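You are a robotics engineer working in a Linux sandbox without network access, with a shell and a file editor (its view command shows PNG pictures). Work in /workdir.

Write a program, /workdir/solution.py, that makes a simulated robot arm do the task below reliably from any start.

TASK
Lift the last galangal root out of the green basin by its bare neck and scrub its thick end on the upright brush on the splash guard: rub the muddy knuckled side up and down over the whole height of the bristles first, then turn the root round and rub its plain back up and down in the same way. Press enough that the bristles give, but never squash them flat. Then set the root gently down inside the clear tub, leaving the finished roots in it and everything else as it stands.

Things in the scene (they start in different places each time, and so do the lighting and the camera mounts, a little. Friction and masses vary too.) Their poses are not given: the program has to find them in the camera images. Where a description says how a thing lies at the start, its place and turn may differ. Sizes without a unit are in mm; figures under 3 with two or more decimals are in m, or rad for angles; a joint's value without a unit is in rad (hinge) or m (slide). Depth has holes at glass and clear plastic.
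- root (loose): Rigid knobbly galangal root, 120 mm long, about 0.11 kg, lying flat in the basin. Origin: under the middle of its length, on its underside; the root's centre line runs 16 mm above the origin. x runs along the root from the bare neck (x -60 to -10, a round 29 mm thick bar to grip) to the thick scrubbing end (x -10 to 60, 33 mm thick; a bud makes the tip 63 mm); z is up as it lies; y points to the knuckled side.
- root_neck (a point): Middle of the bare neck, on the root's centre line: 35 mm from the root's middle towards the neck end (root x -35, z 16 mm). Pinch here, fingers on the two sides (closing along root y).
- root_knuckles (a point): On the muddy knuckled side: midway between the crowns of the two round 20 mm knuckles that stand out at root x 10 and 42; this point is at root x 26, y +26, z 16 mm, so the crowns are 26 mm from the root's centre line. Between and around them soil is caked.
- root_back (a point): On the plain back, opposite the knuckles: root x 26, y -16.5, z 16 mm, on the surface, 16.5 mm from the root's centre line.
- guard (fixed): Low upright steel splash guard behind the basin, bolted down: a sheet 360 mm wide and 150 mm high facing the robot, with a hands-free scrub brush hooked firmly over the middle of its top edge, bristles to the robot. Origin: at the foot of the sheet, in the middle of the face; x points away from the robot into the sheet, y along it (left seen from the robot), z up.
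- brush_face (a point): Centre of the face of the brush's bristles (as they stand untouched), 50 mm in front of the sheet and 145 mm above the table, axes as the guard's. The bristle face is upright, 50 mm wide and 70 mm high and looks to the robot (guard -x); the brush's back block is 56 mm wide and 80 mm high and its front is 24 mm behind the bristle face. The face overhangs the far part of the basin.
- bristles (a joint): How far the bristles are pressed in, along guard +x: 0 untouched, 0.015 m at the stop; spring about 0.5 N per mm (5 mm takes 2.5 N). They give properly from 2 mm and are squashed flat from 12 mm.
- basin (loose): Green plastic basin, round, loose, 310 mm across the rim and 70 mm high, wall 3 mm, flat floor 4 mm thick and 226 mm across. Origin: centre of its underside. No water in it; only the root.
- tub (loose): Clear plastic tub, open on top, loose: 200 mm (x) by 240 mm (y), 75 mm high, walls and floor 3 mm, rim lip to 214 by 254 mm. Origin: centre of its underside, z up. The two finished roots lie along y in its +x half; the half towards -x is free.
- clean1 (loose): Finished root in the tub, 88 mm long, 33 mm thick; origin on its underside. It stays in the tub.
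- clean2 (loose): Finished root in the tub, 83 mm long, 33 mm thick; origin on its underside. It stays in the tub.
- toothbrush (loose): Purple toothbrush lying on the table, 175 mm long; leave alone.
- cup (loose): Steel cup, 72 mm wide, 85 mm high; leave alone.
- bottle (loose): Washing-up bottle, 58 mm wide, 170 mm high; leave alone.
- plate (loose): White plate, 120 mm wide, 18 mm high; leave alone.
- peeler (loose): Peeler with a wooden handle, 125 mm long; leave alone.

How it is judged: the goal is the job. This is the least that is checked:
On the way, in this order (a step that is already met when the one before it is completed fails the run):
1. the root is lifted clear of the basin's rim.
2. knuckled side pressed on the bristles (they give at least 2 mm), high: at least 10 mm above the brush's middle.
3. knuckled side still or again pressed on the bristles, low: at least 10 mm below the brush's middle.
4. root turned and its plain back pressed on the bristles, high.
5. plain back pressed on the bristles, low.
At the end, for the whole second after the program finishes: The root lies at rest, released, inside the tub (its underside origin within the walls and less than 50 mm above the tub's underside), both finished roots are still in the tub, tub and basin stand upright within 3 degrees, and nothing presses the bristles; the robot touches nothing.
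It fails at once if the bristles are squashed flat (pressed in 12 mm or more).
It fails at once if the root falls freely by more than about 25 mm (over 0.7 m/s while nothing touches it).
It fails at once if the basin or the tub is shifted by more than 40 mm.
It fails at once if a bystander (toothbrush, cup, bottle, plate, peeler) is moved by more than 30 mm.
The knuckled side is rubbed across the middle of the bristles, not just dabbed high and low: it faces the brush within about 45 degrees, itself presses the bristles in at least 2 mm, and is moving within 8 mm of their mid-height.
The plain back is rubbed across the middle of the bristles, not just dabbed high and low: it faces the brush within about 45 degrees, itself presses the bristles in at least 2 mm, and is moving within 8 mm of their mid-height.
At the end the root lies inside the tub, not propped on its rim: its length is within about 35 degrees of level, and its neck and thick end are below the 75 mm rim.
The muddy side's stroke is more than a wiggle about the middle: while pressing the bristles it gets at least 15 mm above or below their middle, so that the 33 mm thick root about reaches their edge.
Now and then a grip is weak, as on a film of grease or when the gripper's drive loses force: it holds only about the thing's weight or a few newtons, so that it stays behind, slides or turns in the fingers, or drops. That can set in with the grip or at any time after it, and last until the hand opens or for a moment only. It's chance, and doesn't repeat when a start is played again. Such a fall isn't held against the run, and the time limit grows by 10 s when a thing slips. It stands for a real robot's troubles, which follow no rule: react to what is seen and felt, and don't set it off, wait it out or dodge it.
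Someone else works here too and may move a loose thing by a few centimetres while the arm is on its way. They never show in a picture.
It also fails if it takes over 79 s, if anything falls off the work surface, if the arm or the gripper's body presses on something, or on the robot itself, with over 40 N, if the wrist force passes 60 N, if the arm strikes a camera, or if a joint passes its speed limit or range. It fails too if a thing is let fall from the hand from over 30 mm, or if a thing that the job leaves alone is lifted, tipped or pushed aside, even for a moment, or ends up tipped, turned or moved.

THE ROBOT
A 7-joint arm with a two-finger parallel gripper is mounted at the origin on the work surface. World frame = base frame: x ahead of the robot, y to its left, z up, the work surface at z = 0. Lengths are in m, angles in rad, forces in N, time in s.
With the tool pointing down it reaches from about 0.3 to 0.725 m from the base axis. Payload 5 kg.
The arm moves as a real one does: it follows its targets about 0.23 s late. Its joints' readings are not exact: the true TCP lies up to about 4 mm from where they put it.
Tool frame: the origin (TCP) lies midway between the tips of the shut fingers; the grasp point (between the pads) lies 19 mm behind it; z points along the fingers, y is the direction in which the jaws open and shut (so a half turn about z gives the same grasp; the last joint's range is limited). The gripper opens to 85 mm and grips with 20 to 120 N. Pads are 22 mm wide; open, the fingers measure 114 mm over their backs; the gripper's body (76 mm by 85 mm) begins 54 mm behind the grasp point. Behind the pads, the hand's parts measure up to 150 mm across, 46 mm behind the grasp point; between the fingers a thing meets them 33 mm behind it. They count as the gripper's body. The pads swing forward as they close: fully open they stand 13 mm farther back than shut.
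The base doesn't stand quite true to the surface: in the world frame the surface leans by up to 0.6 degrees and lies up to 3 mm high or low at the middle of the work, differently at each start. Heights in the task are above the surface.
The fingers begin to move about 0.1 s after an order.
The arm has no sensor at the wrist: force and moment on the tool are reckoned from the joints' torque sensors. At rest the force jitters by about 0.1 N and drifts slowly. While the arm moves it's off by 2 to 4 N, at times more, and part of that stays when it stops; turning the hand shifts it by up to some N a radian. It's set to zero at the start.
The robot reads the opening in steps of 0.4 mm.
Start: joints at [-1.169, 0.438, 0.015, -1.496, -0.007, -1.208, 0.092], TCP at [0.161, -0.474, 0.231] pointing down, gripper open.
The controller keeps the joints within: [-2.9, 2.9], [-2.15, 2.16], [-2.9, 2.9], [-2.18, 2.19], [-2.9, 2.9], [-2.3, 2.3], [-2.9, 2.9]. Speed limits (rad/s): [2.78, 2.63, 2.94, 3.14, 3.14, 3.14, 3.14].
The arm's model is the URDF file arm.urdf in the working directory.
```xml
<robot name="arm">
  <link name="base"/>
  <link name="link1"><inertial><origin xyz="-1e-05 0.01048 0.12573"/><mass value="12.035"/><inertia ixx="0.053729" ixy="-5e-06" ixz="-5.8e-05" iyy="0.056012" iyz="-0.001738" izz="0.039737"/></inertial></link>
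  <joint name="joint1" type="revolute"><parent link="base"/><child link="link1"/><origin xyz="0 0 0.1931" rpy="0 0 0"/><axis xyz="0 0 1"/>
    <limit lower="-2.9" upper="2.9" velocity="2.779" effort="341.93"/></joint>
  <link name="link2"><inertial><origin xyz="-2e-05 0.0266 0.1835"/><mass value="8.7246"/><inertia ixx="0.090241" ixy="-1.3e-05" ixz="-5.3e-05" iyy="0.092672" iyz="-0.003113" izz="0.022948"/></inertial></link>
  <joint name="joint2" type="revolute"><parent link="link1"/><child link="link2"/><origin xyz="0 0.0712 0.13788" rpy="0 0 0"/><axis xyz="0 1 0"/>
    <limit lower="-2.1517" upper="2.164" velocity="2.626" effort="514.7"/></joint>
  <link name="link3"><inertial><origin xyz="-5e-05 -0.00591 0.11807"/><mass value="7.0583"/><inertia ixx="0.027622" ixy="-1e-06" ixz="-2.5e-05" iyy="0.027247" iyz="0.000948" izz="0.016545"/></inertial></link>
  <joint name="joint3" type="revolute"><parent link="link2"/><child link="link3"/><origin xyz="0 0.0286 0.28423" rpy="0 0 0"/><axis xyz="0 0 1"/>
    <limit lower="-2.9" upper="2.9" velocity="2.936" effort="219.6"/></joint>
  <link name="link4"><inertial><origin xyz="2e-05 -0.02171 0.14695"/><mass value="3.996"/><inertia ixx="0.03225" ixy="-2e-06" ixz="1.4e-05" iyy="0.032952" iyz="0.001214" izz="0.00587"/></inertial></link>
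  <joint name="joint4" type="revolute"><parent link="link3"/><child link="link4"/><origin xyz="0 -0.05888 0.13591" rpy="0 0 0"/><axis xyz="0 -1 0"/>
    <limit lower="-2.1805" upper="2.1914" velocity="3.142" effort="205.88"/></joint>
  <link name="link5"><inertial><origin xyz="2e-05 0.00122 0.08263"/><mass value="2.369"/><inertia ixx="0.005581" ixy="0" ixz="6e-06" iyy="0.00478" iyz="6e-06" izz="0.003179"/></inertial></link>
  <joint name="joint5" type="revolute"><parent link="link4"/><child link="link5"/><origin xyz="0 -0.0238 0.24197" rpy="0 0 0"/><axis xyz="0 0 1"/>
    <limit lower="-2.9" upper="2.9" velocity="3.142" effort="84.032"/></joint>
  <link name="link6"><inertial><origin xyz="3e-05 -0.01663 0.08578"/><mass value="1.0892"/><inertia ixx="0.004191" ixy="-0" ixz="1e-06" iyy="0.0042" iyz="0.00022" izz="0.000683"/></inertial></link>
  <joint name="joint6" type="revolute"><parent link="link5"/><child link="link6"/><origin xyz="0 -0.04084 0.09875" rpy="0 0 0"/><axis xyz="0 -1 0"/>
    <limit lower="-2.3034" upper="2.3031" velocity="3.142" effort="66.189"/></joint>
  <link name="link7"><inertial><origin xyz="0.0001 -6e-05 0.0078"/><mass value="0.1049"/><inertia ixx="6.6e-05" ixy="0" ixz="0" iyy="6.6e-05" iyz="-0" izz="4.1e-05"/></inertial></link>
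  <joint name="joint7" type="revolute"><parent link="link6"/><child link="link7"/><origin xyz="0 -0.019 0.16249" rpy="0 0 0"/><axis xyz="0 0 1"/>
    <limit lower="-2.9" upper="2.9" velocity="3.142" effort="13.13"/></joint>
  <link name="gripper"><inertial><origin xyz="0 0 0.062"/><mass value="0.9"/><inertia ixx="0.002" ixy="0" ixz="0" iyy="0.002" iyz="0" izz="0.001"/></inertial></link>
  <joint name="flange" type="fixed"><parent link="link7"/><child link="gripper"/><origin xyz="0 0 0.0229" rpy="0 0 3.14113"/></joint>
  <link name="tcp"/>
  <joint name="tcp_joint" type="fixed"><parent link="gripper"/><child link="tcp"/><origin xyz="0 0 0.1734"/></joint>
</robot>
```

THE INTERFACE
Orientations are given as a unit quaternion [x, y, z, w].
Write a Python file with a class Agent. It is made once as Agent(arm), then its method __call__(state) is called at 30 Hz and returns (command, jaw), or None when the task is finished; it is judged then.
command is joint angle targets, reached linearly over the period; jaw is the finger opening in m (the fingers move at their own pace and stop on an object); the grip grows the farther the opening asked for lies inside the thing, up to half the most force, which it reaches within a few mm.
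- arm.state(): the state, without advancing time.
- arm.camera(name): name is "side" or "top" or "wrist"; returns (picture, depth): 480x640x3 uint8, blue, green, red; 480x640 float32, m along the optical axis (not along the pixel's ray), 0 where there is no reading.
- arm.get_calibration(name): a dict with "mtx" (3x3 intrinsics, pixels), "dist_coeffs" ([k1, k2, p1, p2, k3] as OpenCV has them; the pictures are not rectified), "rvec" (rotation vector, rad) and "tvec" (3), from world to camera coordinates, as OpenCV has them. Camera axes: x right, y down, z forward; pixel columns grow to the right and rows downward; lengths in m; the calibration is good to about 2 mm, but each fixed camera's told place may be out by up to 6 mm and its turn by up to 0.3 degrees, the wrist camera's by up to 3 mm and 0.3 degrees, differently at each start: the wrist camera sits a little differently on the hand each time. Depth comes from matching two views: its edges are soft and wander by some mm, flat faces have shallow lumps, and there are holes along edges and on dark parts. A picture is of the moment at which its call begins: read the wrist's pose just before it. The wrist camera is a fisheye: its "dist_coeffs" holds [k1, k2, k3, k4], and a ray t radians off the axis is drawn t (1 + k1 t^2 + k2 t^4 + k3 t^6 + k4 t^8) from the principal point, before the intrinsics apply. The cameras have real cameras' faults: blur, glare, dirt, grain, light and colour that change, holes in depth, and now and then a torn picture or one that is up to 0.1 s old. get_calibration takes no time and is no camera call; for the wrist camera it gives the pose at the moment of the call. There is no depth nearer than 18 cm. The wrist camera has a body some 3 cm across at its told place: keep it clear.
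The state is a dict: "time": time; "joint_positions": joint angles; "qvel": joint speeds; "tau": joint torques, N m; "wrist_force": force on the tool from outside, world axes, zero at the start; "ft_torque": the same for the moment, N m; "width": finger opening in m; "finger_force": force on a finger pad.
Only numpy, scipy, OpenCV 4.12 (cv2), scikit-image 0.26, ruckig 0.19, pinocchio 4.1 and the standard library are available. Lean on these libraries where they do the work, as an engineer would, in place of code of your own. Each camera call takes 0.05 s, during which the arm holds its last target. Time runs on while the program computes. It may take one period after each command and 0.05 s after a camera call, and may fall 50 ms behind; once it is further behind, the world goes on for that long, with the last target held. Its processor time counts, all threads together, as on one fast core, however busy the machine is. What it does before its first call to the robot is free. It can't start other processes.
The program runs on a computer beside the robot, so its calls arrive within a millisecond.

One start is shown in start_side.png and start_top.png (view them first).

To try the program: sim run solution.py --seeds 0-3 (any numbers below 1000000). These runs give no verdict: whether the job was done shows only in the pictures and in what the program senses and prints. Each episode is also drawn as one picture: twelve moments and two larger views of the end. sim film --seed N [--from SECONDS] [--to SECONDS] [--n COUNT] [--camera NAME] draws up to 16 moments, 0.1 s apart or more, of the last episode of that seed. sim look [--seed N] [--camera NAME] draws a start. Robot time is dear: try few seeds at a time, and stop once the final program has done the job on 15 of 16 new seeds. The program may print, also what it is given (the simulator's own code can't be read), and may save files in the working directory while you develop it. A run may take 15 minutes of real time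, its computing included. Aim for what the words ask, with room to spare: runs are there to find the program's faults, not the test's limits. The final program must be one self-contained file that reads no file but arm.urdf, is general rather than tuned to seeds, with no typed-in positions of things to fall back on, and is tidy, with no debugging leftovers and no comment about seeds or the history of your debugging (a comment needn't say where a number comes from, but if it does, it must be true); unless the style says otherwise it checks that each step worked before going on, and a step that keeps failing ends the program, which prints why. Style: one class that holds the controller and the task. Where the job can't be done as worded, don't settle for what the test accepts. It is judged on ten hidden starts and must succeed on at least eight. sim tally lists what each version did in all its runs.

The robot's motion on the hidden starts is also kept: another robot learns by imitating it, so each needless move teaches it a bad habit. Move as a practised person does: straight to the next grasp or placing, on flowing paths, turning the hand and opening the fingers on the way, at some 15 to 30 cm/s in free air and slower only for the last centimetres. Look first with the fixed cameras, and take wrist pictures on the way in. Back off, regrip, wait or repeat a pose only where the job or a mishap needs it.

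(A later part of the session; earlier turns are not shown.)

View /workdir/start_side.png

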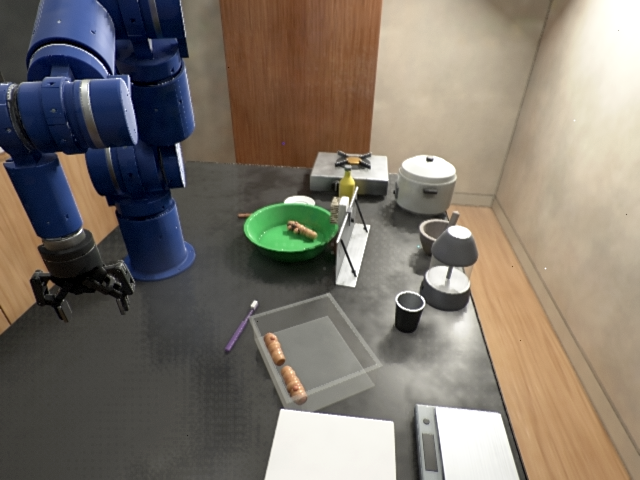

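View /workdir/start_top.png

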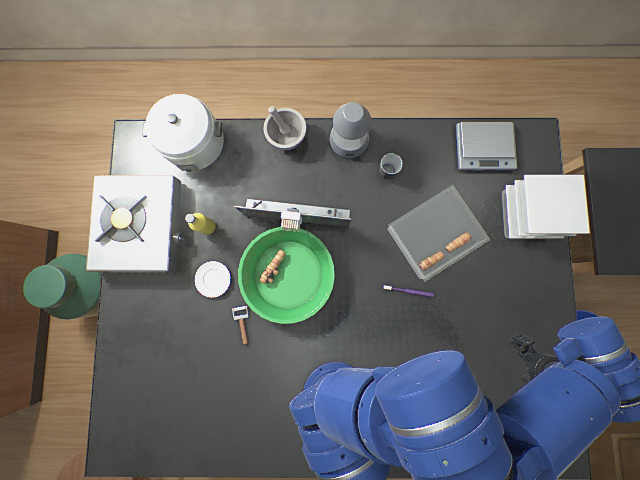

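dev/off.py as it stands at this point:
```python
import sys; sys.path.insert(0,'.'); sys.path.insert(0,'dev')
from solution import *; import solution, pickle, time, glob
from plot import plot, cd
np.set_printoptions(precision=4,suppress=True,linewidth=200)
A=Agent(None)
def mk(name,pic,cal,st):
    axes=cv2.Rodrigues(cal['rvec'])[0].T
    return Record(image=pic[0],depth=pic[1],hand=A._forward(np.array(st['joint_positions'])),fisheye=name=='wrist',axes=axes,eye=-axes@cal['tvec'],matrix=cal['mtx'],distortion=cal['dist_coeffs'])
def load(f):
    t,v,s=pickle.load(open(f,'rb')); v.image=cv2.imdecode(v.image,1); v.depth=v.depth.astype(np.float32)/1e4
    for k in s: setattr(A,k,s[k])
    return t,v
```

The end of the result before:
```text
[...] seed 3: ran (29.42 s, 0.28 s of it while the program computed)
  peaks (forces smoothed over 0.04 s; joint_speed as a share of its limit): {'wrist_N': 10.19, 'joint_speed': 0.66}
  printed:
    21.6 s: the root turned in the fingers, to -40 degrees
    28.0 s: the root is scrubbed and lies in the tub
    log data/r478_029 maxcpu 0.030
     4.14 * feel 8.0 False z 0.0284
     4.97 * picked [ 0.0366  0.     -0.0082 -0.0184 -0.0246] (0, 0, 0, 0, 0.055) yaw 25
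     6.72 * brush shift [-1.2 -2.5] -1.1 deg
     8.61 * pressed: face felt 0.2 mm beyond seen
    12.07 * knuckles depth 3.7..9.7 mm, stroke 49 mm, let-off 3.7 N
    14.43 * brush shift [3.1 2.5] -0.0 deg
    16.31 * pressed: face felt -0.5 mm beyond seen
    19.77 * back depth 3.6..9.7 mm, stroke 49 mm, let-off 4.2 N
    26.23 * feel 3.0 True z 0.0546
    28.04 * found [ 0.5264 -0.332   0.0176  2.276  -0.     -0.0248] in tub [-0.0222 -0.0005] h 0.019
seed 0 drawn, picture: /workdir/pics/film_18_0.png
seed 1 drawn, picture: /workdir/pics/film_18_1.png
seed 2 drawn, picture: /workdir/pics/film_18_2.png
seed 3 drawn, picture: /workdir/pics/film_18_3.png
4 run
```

```bash
cd /workdir; cat data/r478_029/ev.txt; cat > dev/pl.py <<'E'
from off import *
o=[]
for d in sys.argv[1:]:
    d,*r=d.split(':'); log=pickle.load(open(f'data/r{d}/log.pkl','rb'))
    if r: log=[l for l in log if float(r[0])<=l['time']<=float(r[1])]
    g=lambda k:np.array([l[k] for l in log]); t=g('time'); tags=[l['tag'] for l in log]
    o+=[plot(t,g('wrist_force').T,'F',tags=tags,H=240),plot(t,[np.linalg.norm(np.gradient(g('p'),t,axis=0),axis=1),abs(np.gradient(np.unwrap(np.arctan2(g('R')[:,1,0],g('R')[:,0,0])),t))/8,g('p')[:,2],g('width'),g('finger_force')/600],'v, w/8, z, width, ff',H=260,lim=(0,.32))]
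cv2.imwrite('pics/a.png',np.vstack(o))
E
python dev/pl.py 515_230 515_230:22:27 496_128
```

View /workdir/pics/a.png

View /workdir/pics/film_18_3.png

```text
 0.08 scene True [0.4775 0.0289] [0.4685 0.0319 0.0202 0.5236 0.     0.    ] [0.6188 0.0341 0.0261] [ 0.5438 -0.3198  0.692 ]
 2.12 root z=0.236 [ 0.4703  0.032   0.0184  0.4455 -0.0119 -0.0236] None [0.4769 0.0293] rise -0.0010
 2.41 root z=0.232 [ 0.4685  0.0314  0.0187  0.4431 -0.0175 -0.0378] None [0.4767 0.0296] rise -0.0010
 2.69 root z=0.212 [ 0.4681  0.0319  0.0186  0.4448 -0.0195 -0.025 ] None [0.4764 0.0299] rise 0.0001
 2.98 root z=0.162 [ 0.4686  0.0321  0.0188  0.444  -0.0134 -0.0368] None [0.4765 0.03  ] rise 0.0001
 4.14 * feel 8.0 False z 0.0284
 4.53 held z=0.026 None
 4.94 held z=0.032 None
 4.97 * picked [ 0.0366  0.     -0.0082 -0.0184 -0.0246] (0, 0, 0, 0, 0.055) yaw 25
 5.36 held z=0.112 [ 0.0006  0.      0.     -0.0464 -0.0657]
 5.78 held z=0.172 [ 0.0001  0.0001  0.     -0.0057  0.0043]
 6.19 held z=0.178 [-0.0001 -0.      0.      0.0111  0.0006]
 6.61 held z=0.180 [ 0.0001  0.      0.      0.0067 -0.0199]
 6.72 held z=0.180 [ 0.      0.      0.     -0.0119  0.0268]
 6.72 * brush shift [-1.2 -2.5] -1.1 deg
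 7.11 held z=0.180 [-0.0001 -0.0001  0.      0.0066 -0.037 ]
 8.61 * pressed: face felt 0.2 mm beyond seen
 8.69 held z=0.177 [-0.0006 -0.0001 -0.     -0.0262 -0.    ]
 9.11 held z=0.165 [-0.     -0.0002 -0.     -0.0101  0.001 ]
 9.53 held z=0.128 [ 0.0005 -0.0002 -0.      0.0104  0.0019]
 9.94 held z=0.148 [ 0.0001 -0.0002 -0.      0.0021  0.0005]
10.36 held z=0.174 [ 0.     -0.0002 -0.     -0.0003  0.001 ]
10.78 held z=0.138 [ 0.0005 -0.0002 -0.      0.013   0.0017]
11.19 held z=0.132 [ 0.0007 -0.     -0.      0.0193  0.0019]
11.57 held z=0.173 [-0.0002 -0.0001 -0.     -0.0053  0.0004]
12.07 * knuckles depth 3.7..9.7 mm, stroke 49 mm, let-off 3.7 N
12.16 held z=0.179 [ 0.0001 -0.      0.     -0.0013  0.0585]
12.57 held z=0.175 [ 0.0001 -0.0001  0.      0.014  -0.0042]
12.99 held z=0.177 [-0.0002 -0.      0.     -0.0068 -0.0149]
13.41 held z=0.177 [-0.0001  0.0001  0.     -0.0052 -0.0332]
13.82 held z=0.181 [ 0.0001  0.0001  0.      0.0053 -0.0531]
14.24 held z=0.179 [-0.0002  0.0001  0.     -0.0024 -0.0027]
14.43 held z=0.178 [ 0.      0.0001  0.     -0.0089 -0.0432]
14.43 * brush shift [3.1 2.5] -0.0 deg
14.84 held z=0.177 [0.0001 0.     0.     0.0018 0.0043]
16.31 * pressed: face felt -0.5 mm beyond seen
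16.39 held z=0.176 [-0.      0.0003  0.      0.0301  0.0558]
16.81 held z=0.164 [-0.      0.0002  0.      0.0119  0.06  ]
17.23 held z=0.127 [-0.0001  0.0001  0.      0.0024  0.0277]
17.64 held z=0.147 [-0.0001  0.0001  0.     -0.0007  0.007 ]
18.06 held z=0.173 [-0.0001  0.0002  0.      0.0112  0.0313]
18.48 held z=0.137 [-0.0002  0.      0.     -0.0077 -0.003 ]
18.89 held z=0.131 [-0.0002  0.0001  0.      0.0097 -0.0026]
19.27 held z=0.172 [-0.0002  0.0001  0.      0.0104  0.046 ]
19.77 * back depth 3.6..9.7 mm, stroke 49 mm, let-off 4.2 N
19.86 held z=0.178 [ 0.0001 -0.      0.     -0.0013  0.0105]
20.27 held z=0.176 [-0.0002  0.0001  0.      0.0029 -0.0235]
20.69 held z=0.184 [ 0.0001 -0.0001  0.     -0.0029  0.0565]
20.98 held z=0.188 [-0.0002 -0.0001 -0.     -0.0167 -0.0655]
20.98 tub z=0.188 [ 0.5457 -0.3146 -0.0003  0.6841] lane -0.018
21.26 held z=0.191 None
21.26 tub z=0.191 [ 0.5429 -0.3192 -0.0007  0.6565] lane -0.018
21.54 held z=0.174 [ 0.0028 -0.001   0.0001 -0.6194  0.0287]
21.62 held z=0.164 [ 0.0056 -0.0019  0.0001 -0.6197  0.0069]
22.04 held z=0.129 [ 0.0044 -0.0011  0.0001 -0.0378 -0.011 ]
22.46 held z=0.167 [0.001  0.0006 0.     0.0922 0.0169]
22.61 held z=0.184 [-0.0007  0.0003 -0.      0.0229 -0.0483]
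22.89 held z=0.189 [ 0.0002  0.0003  0.     -0.009  -0.0169]
22.89 tub z=0.189 [ 0.5438 -0.3184 -0.0008  0.6769] lane -0.018
23.18 held z=0.190 [-0.0008  0.0007 -0.     -0.0708  0.054 ]
23.18 tub z=0.190 [ 0.5434 -0.3176 -0.0008  0.6806] lane -0.018
23.59 held z=0.187 [ 0.0001  0.0005  0.     -0.0103 -0.0228]
24.01 held z=0.188 [ 0.002  -0.0002  0.      0.0511  0.1076]
24.43 held z=0.174 [ 0.0031 -0.0007  0.      0.041   0.0041]
24.84 held z=0.130 [-0.0004  0.0001  0.     -0.1449 -0.0036]
25.02 held z=0.127 None
26.23 * feel 3.0 True z 0.0546
28.04 root z=0.144 [ 0.5264 -0.332   0.0176  2.276  -0.     -0.0248] None [0.4764 0.0299] rise -0.0000
28.04 * found [ 0.5264 -0.332   0.0176  2.276  -0.     -0.0248] in tub [-0.0222 -0.0005] h 0.019
```

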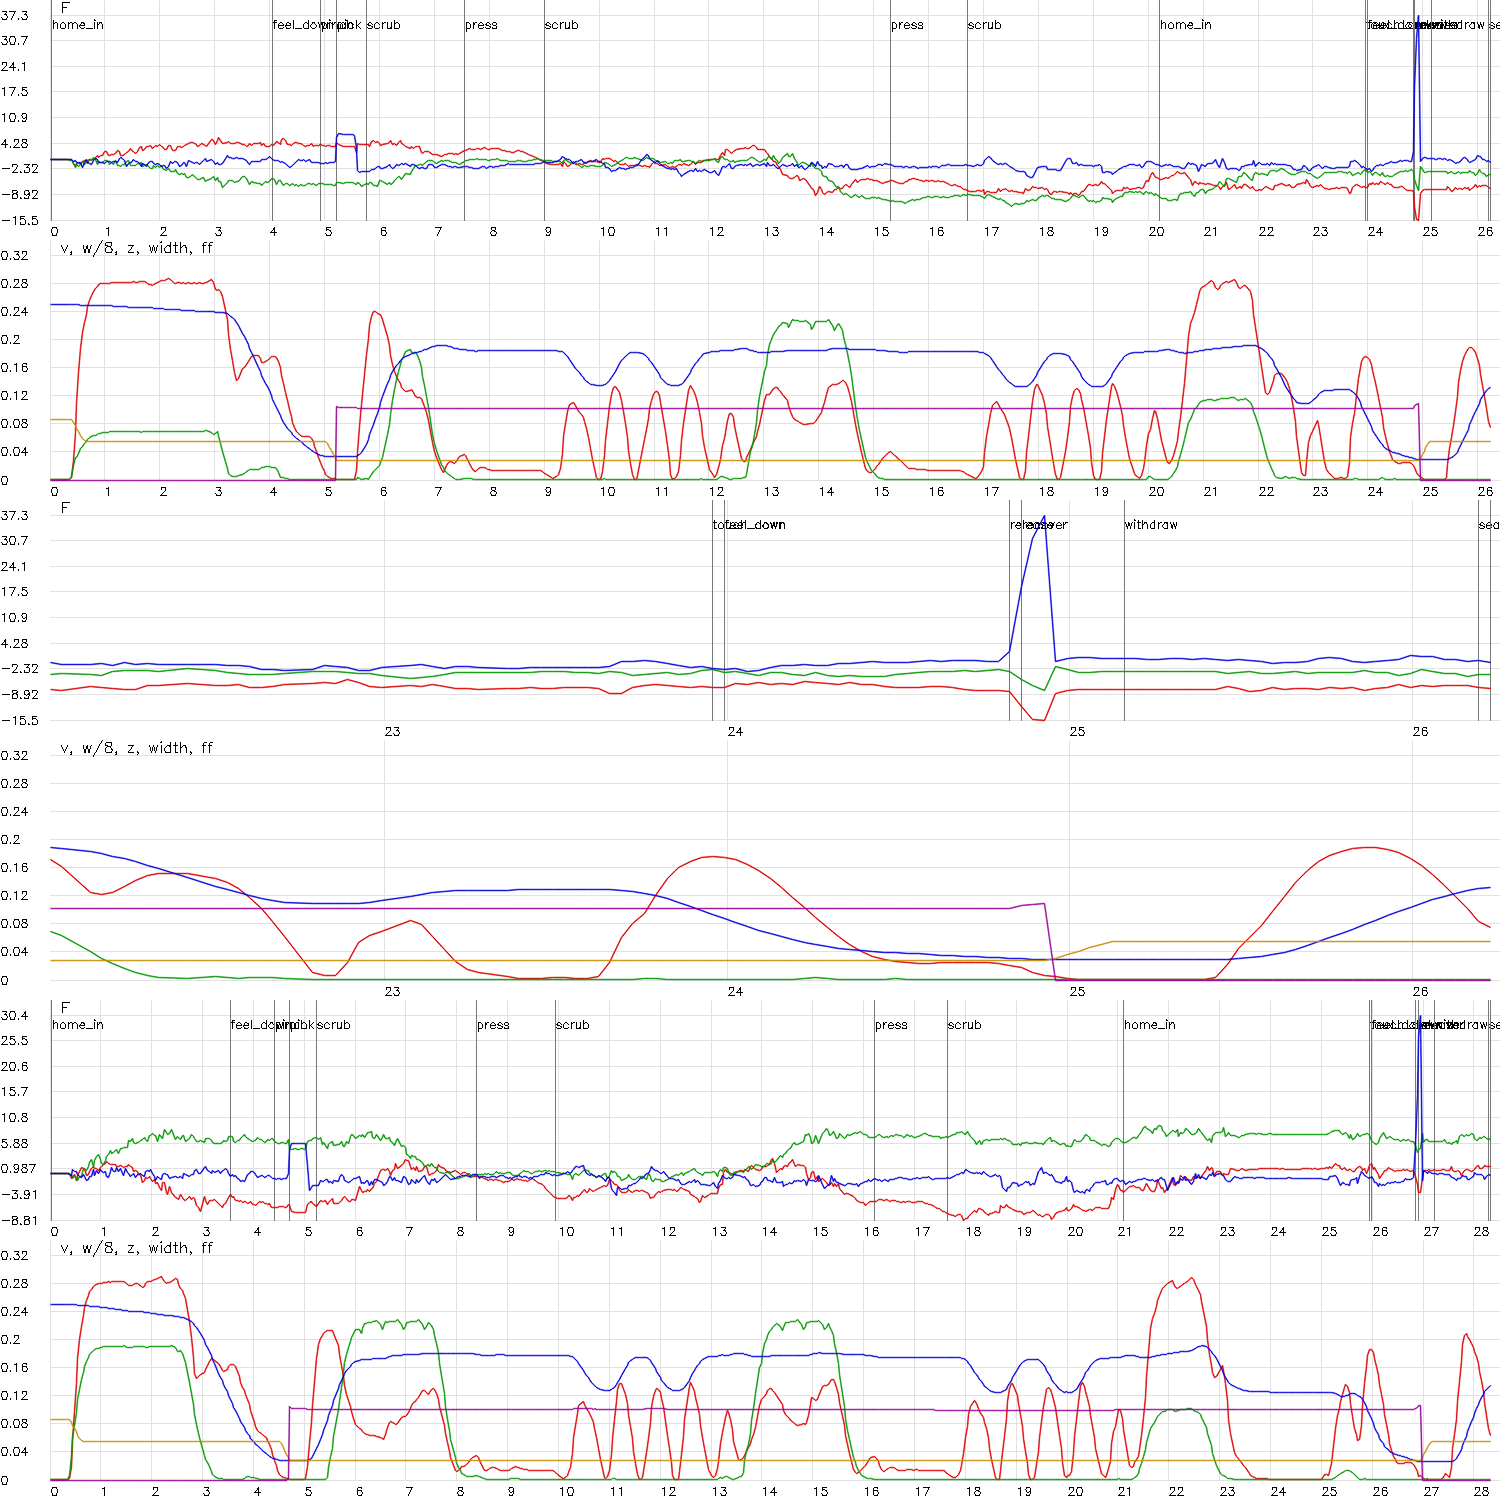

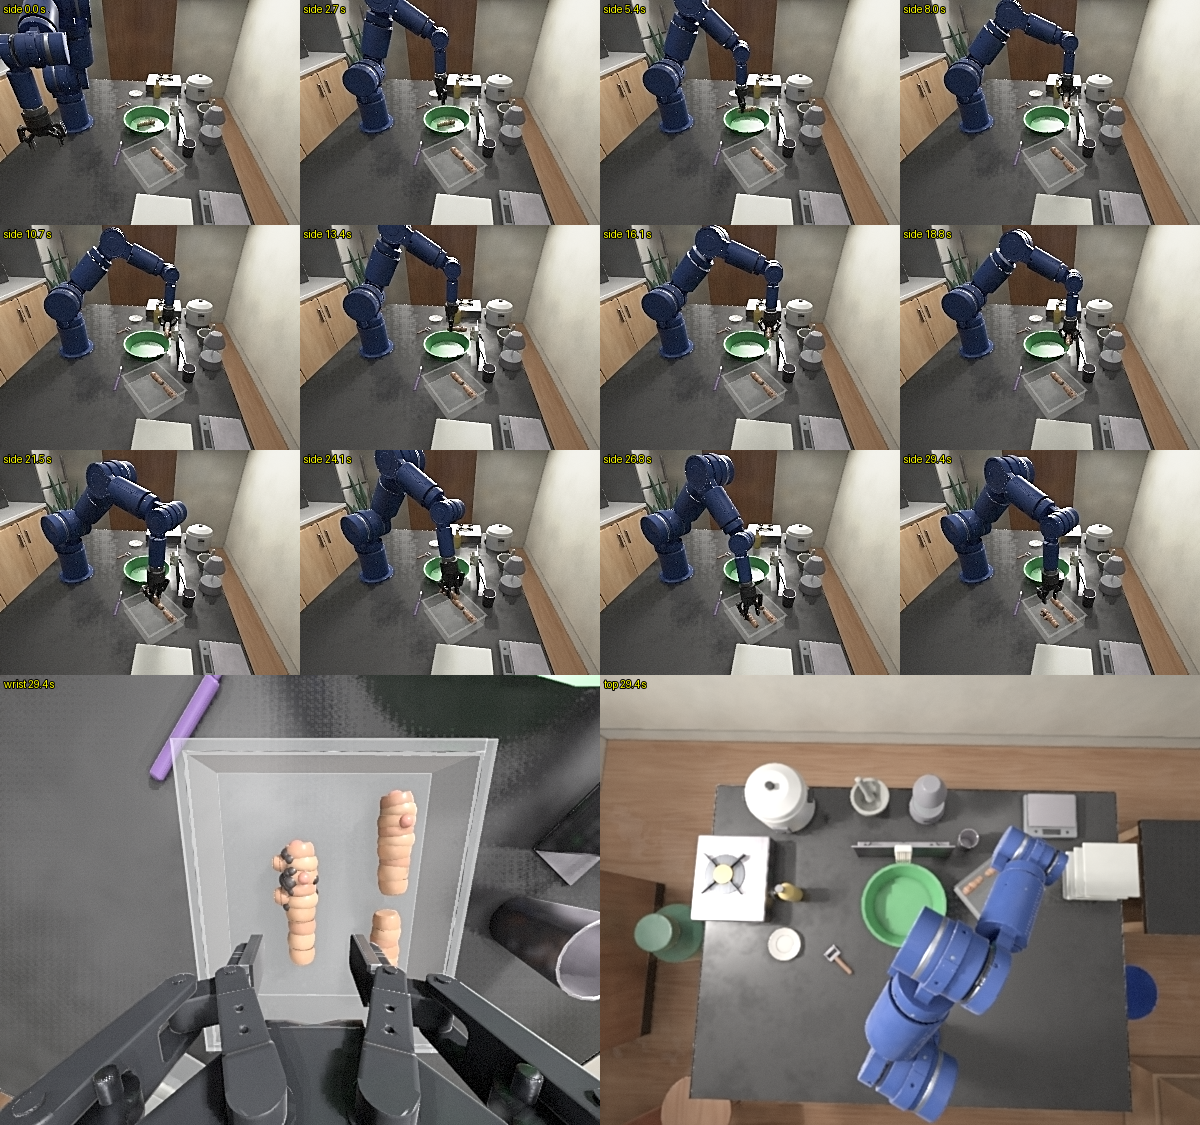

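```bash
cd /workdir; grep -h "tub z" data/r515_230/ev.txt data/r496_128/ev.txt data/r530_061/ev.txt; cat > dev/t8.py <<'E'
from off import *
log=pickle.load(open('data/r478_029/log.pkl','rb')); log=[l for l in log if 8.3<l['time']<12]
g=lambda k:np.array([l[k] for l in log]); t=g('time'); q=g('joint_positions'); qc=g('qc'); o=[]
for j in (1,3,5): o.append(plot(t,[(q[:,j]-qc[0,j])*1e3,(np.interp(t-.26,t,qc[:,j])-qc[0,j])*1e3],'q%d'%(j+1),H=230))
o.append(plot(t,[(q[:,j]-np.interp(t-.26,t,qc[:,j]))*1e3 for j in (1,3,5)],'err'))
o.append(plot(t,[g('p')[:,0]*1e3],'x'))
cv2.imwrite('pics/a.png',np.vstack(o))
o=[]
for d,ts in (('496_128',(22.5,25)),('515_230',(21.7,23.5))):
  fs=[f for f in sorted(glob.glob(f'data/r{d}/v*')) if ts[0]<float(f[-10:-4])<ts[1]]
  for f in fs[:4]:
    t,v=load(f); o.append(cv2.resize(np.hstack([v.image,cd(v.depth,.15,.45)]),None,fx=.55,fy=.55))
cv2.imwrite('pics/b.png',np.vstack([np.hstack(o[i:i+2]) for i in range(0,8,2)]))
E
python dev/t8.py
```

View /workdir/pics/a.png

View /workdir/pics/b.png

```text
21.82 tub z=0.191 [ 0.4098 -0.2062  0.0034  4.8522] lane -0.018
22.11 tub z=0.188 [ 0.4093 -0.209   0.0036  4.8578] lane -0.018
22.48 tub z=0.158 [ 0.3782 -0.2141  0.0036  4.8372] lane -0.018
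22.76 tub z=0.111 [ 0.3644 -0.2181  0.0037  4.8717] lane -0.018
23.04 tub z=0.113 [ 0.4095 -0.2106  0.0037  4.8529] lane -0.018
23.32 tub z=0.128 [ 0.4094 -0.2099  0.0037  4.8527] lane -0.018
22.42 tub z=0.183 [ 0.5459 -0.2509  0.0003  2.2128] lane -0.018
22.70 tub z=0.191 [ 0.5439 -0.2506  0.0006  2.2308] lane -0.018
22.98 tub z=0.173 [ 0.5244 -0.2637  0.0011  2.2097] lane -0.018
23.27 tub z=0.136 [ 0.516  -0.2727  0.0012  2.2421] lane -0.018
23.55 tub z=0.127 None lane -0.018
23.83 tub z=0.125 None lane -0.018
24.12 tub z=0.125 None lane -0.018
24.40 tub z=0.125 [ 0.5107 -0.2738  0.0013  2.2101] lane -0.018
24.68 tub z=0.125 [ 0.5029 -0.2787  0.0013  2.1971] lane -0.018
24.97 tub z=0.125 [ 0.5028 -0.2787  0.0014  2.197 ] lane -0.018
25.25 tub z=0.125 None lane -0.018
21.20 tub z=0.184 [ 0.443  -0.3591 -0.0036  5.2759] lane -0.018
21.48 tub z=0.181 [ 0.4444 -0.362  -0.0034  5.2857] lane -0.018
21.85 tub z=0.142 [ 0.4444 -0.362  -0.0033  5.2986] lane -0.018
```

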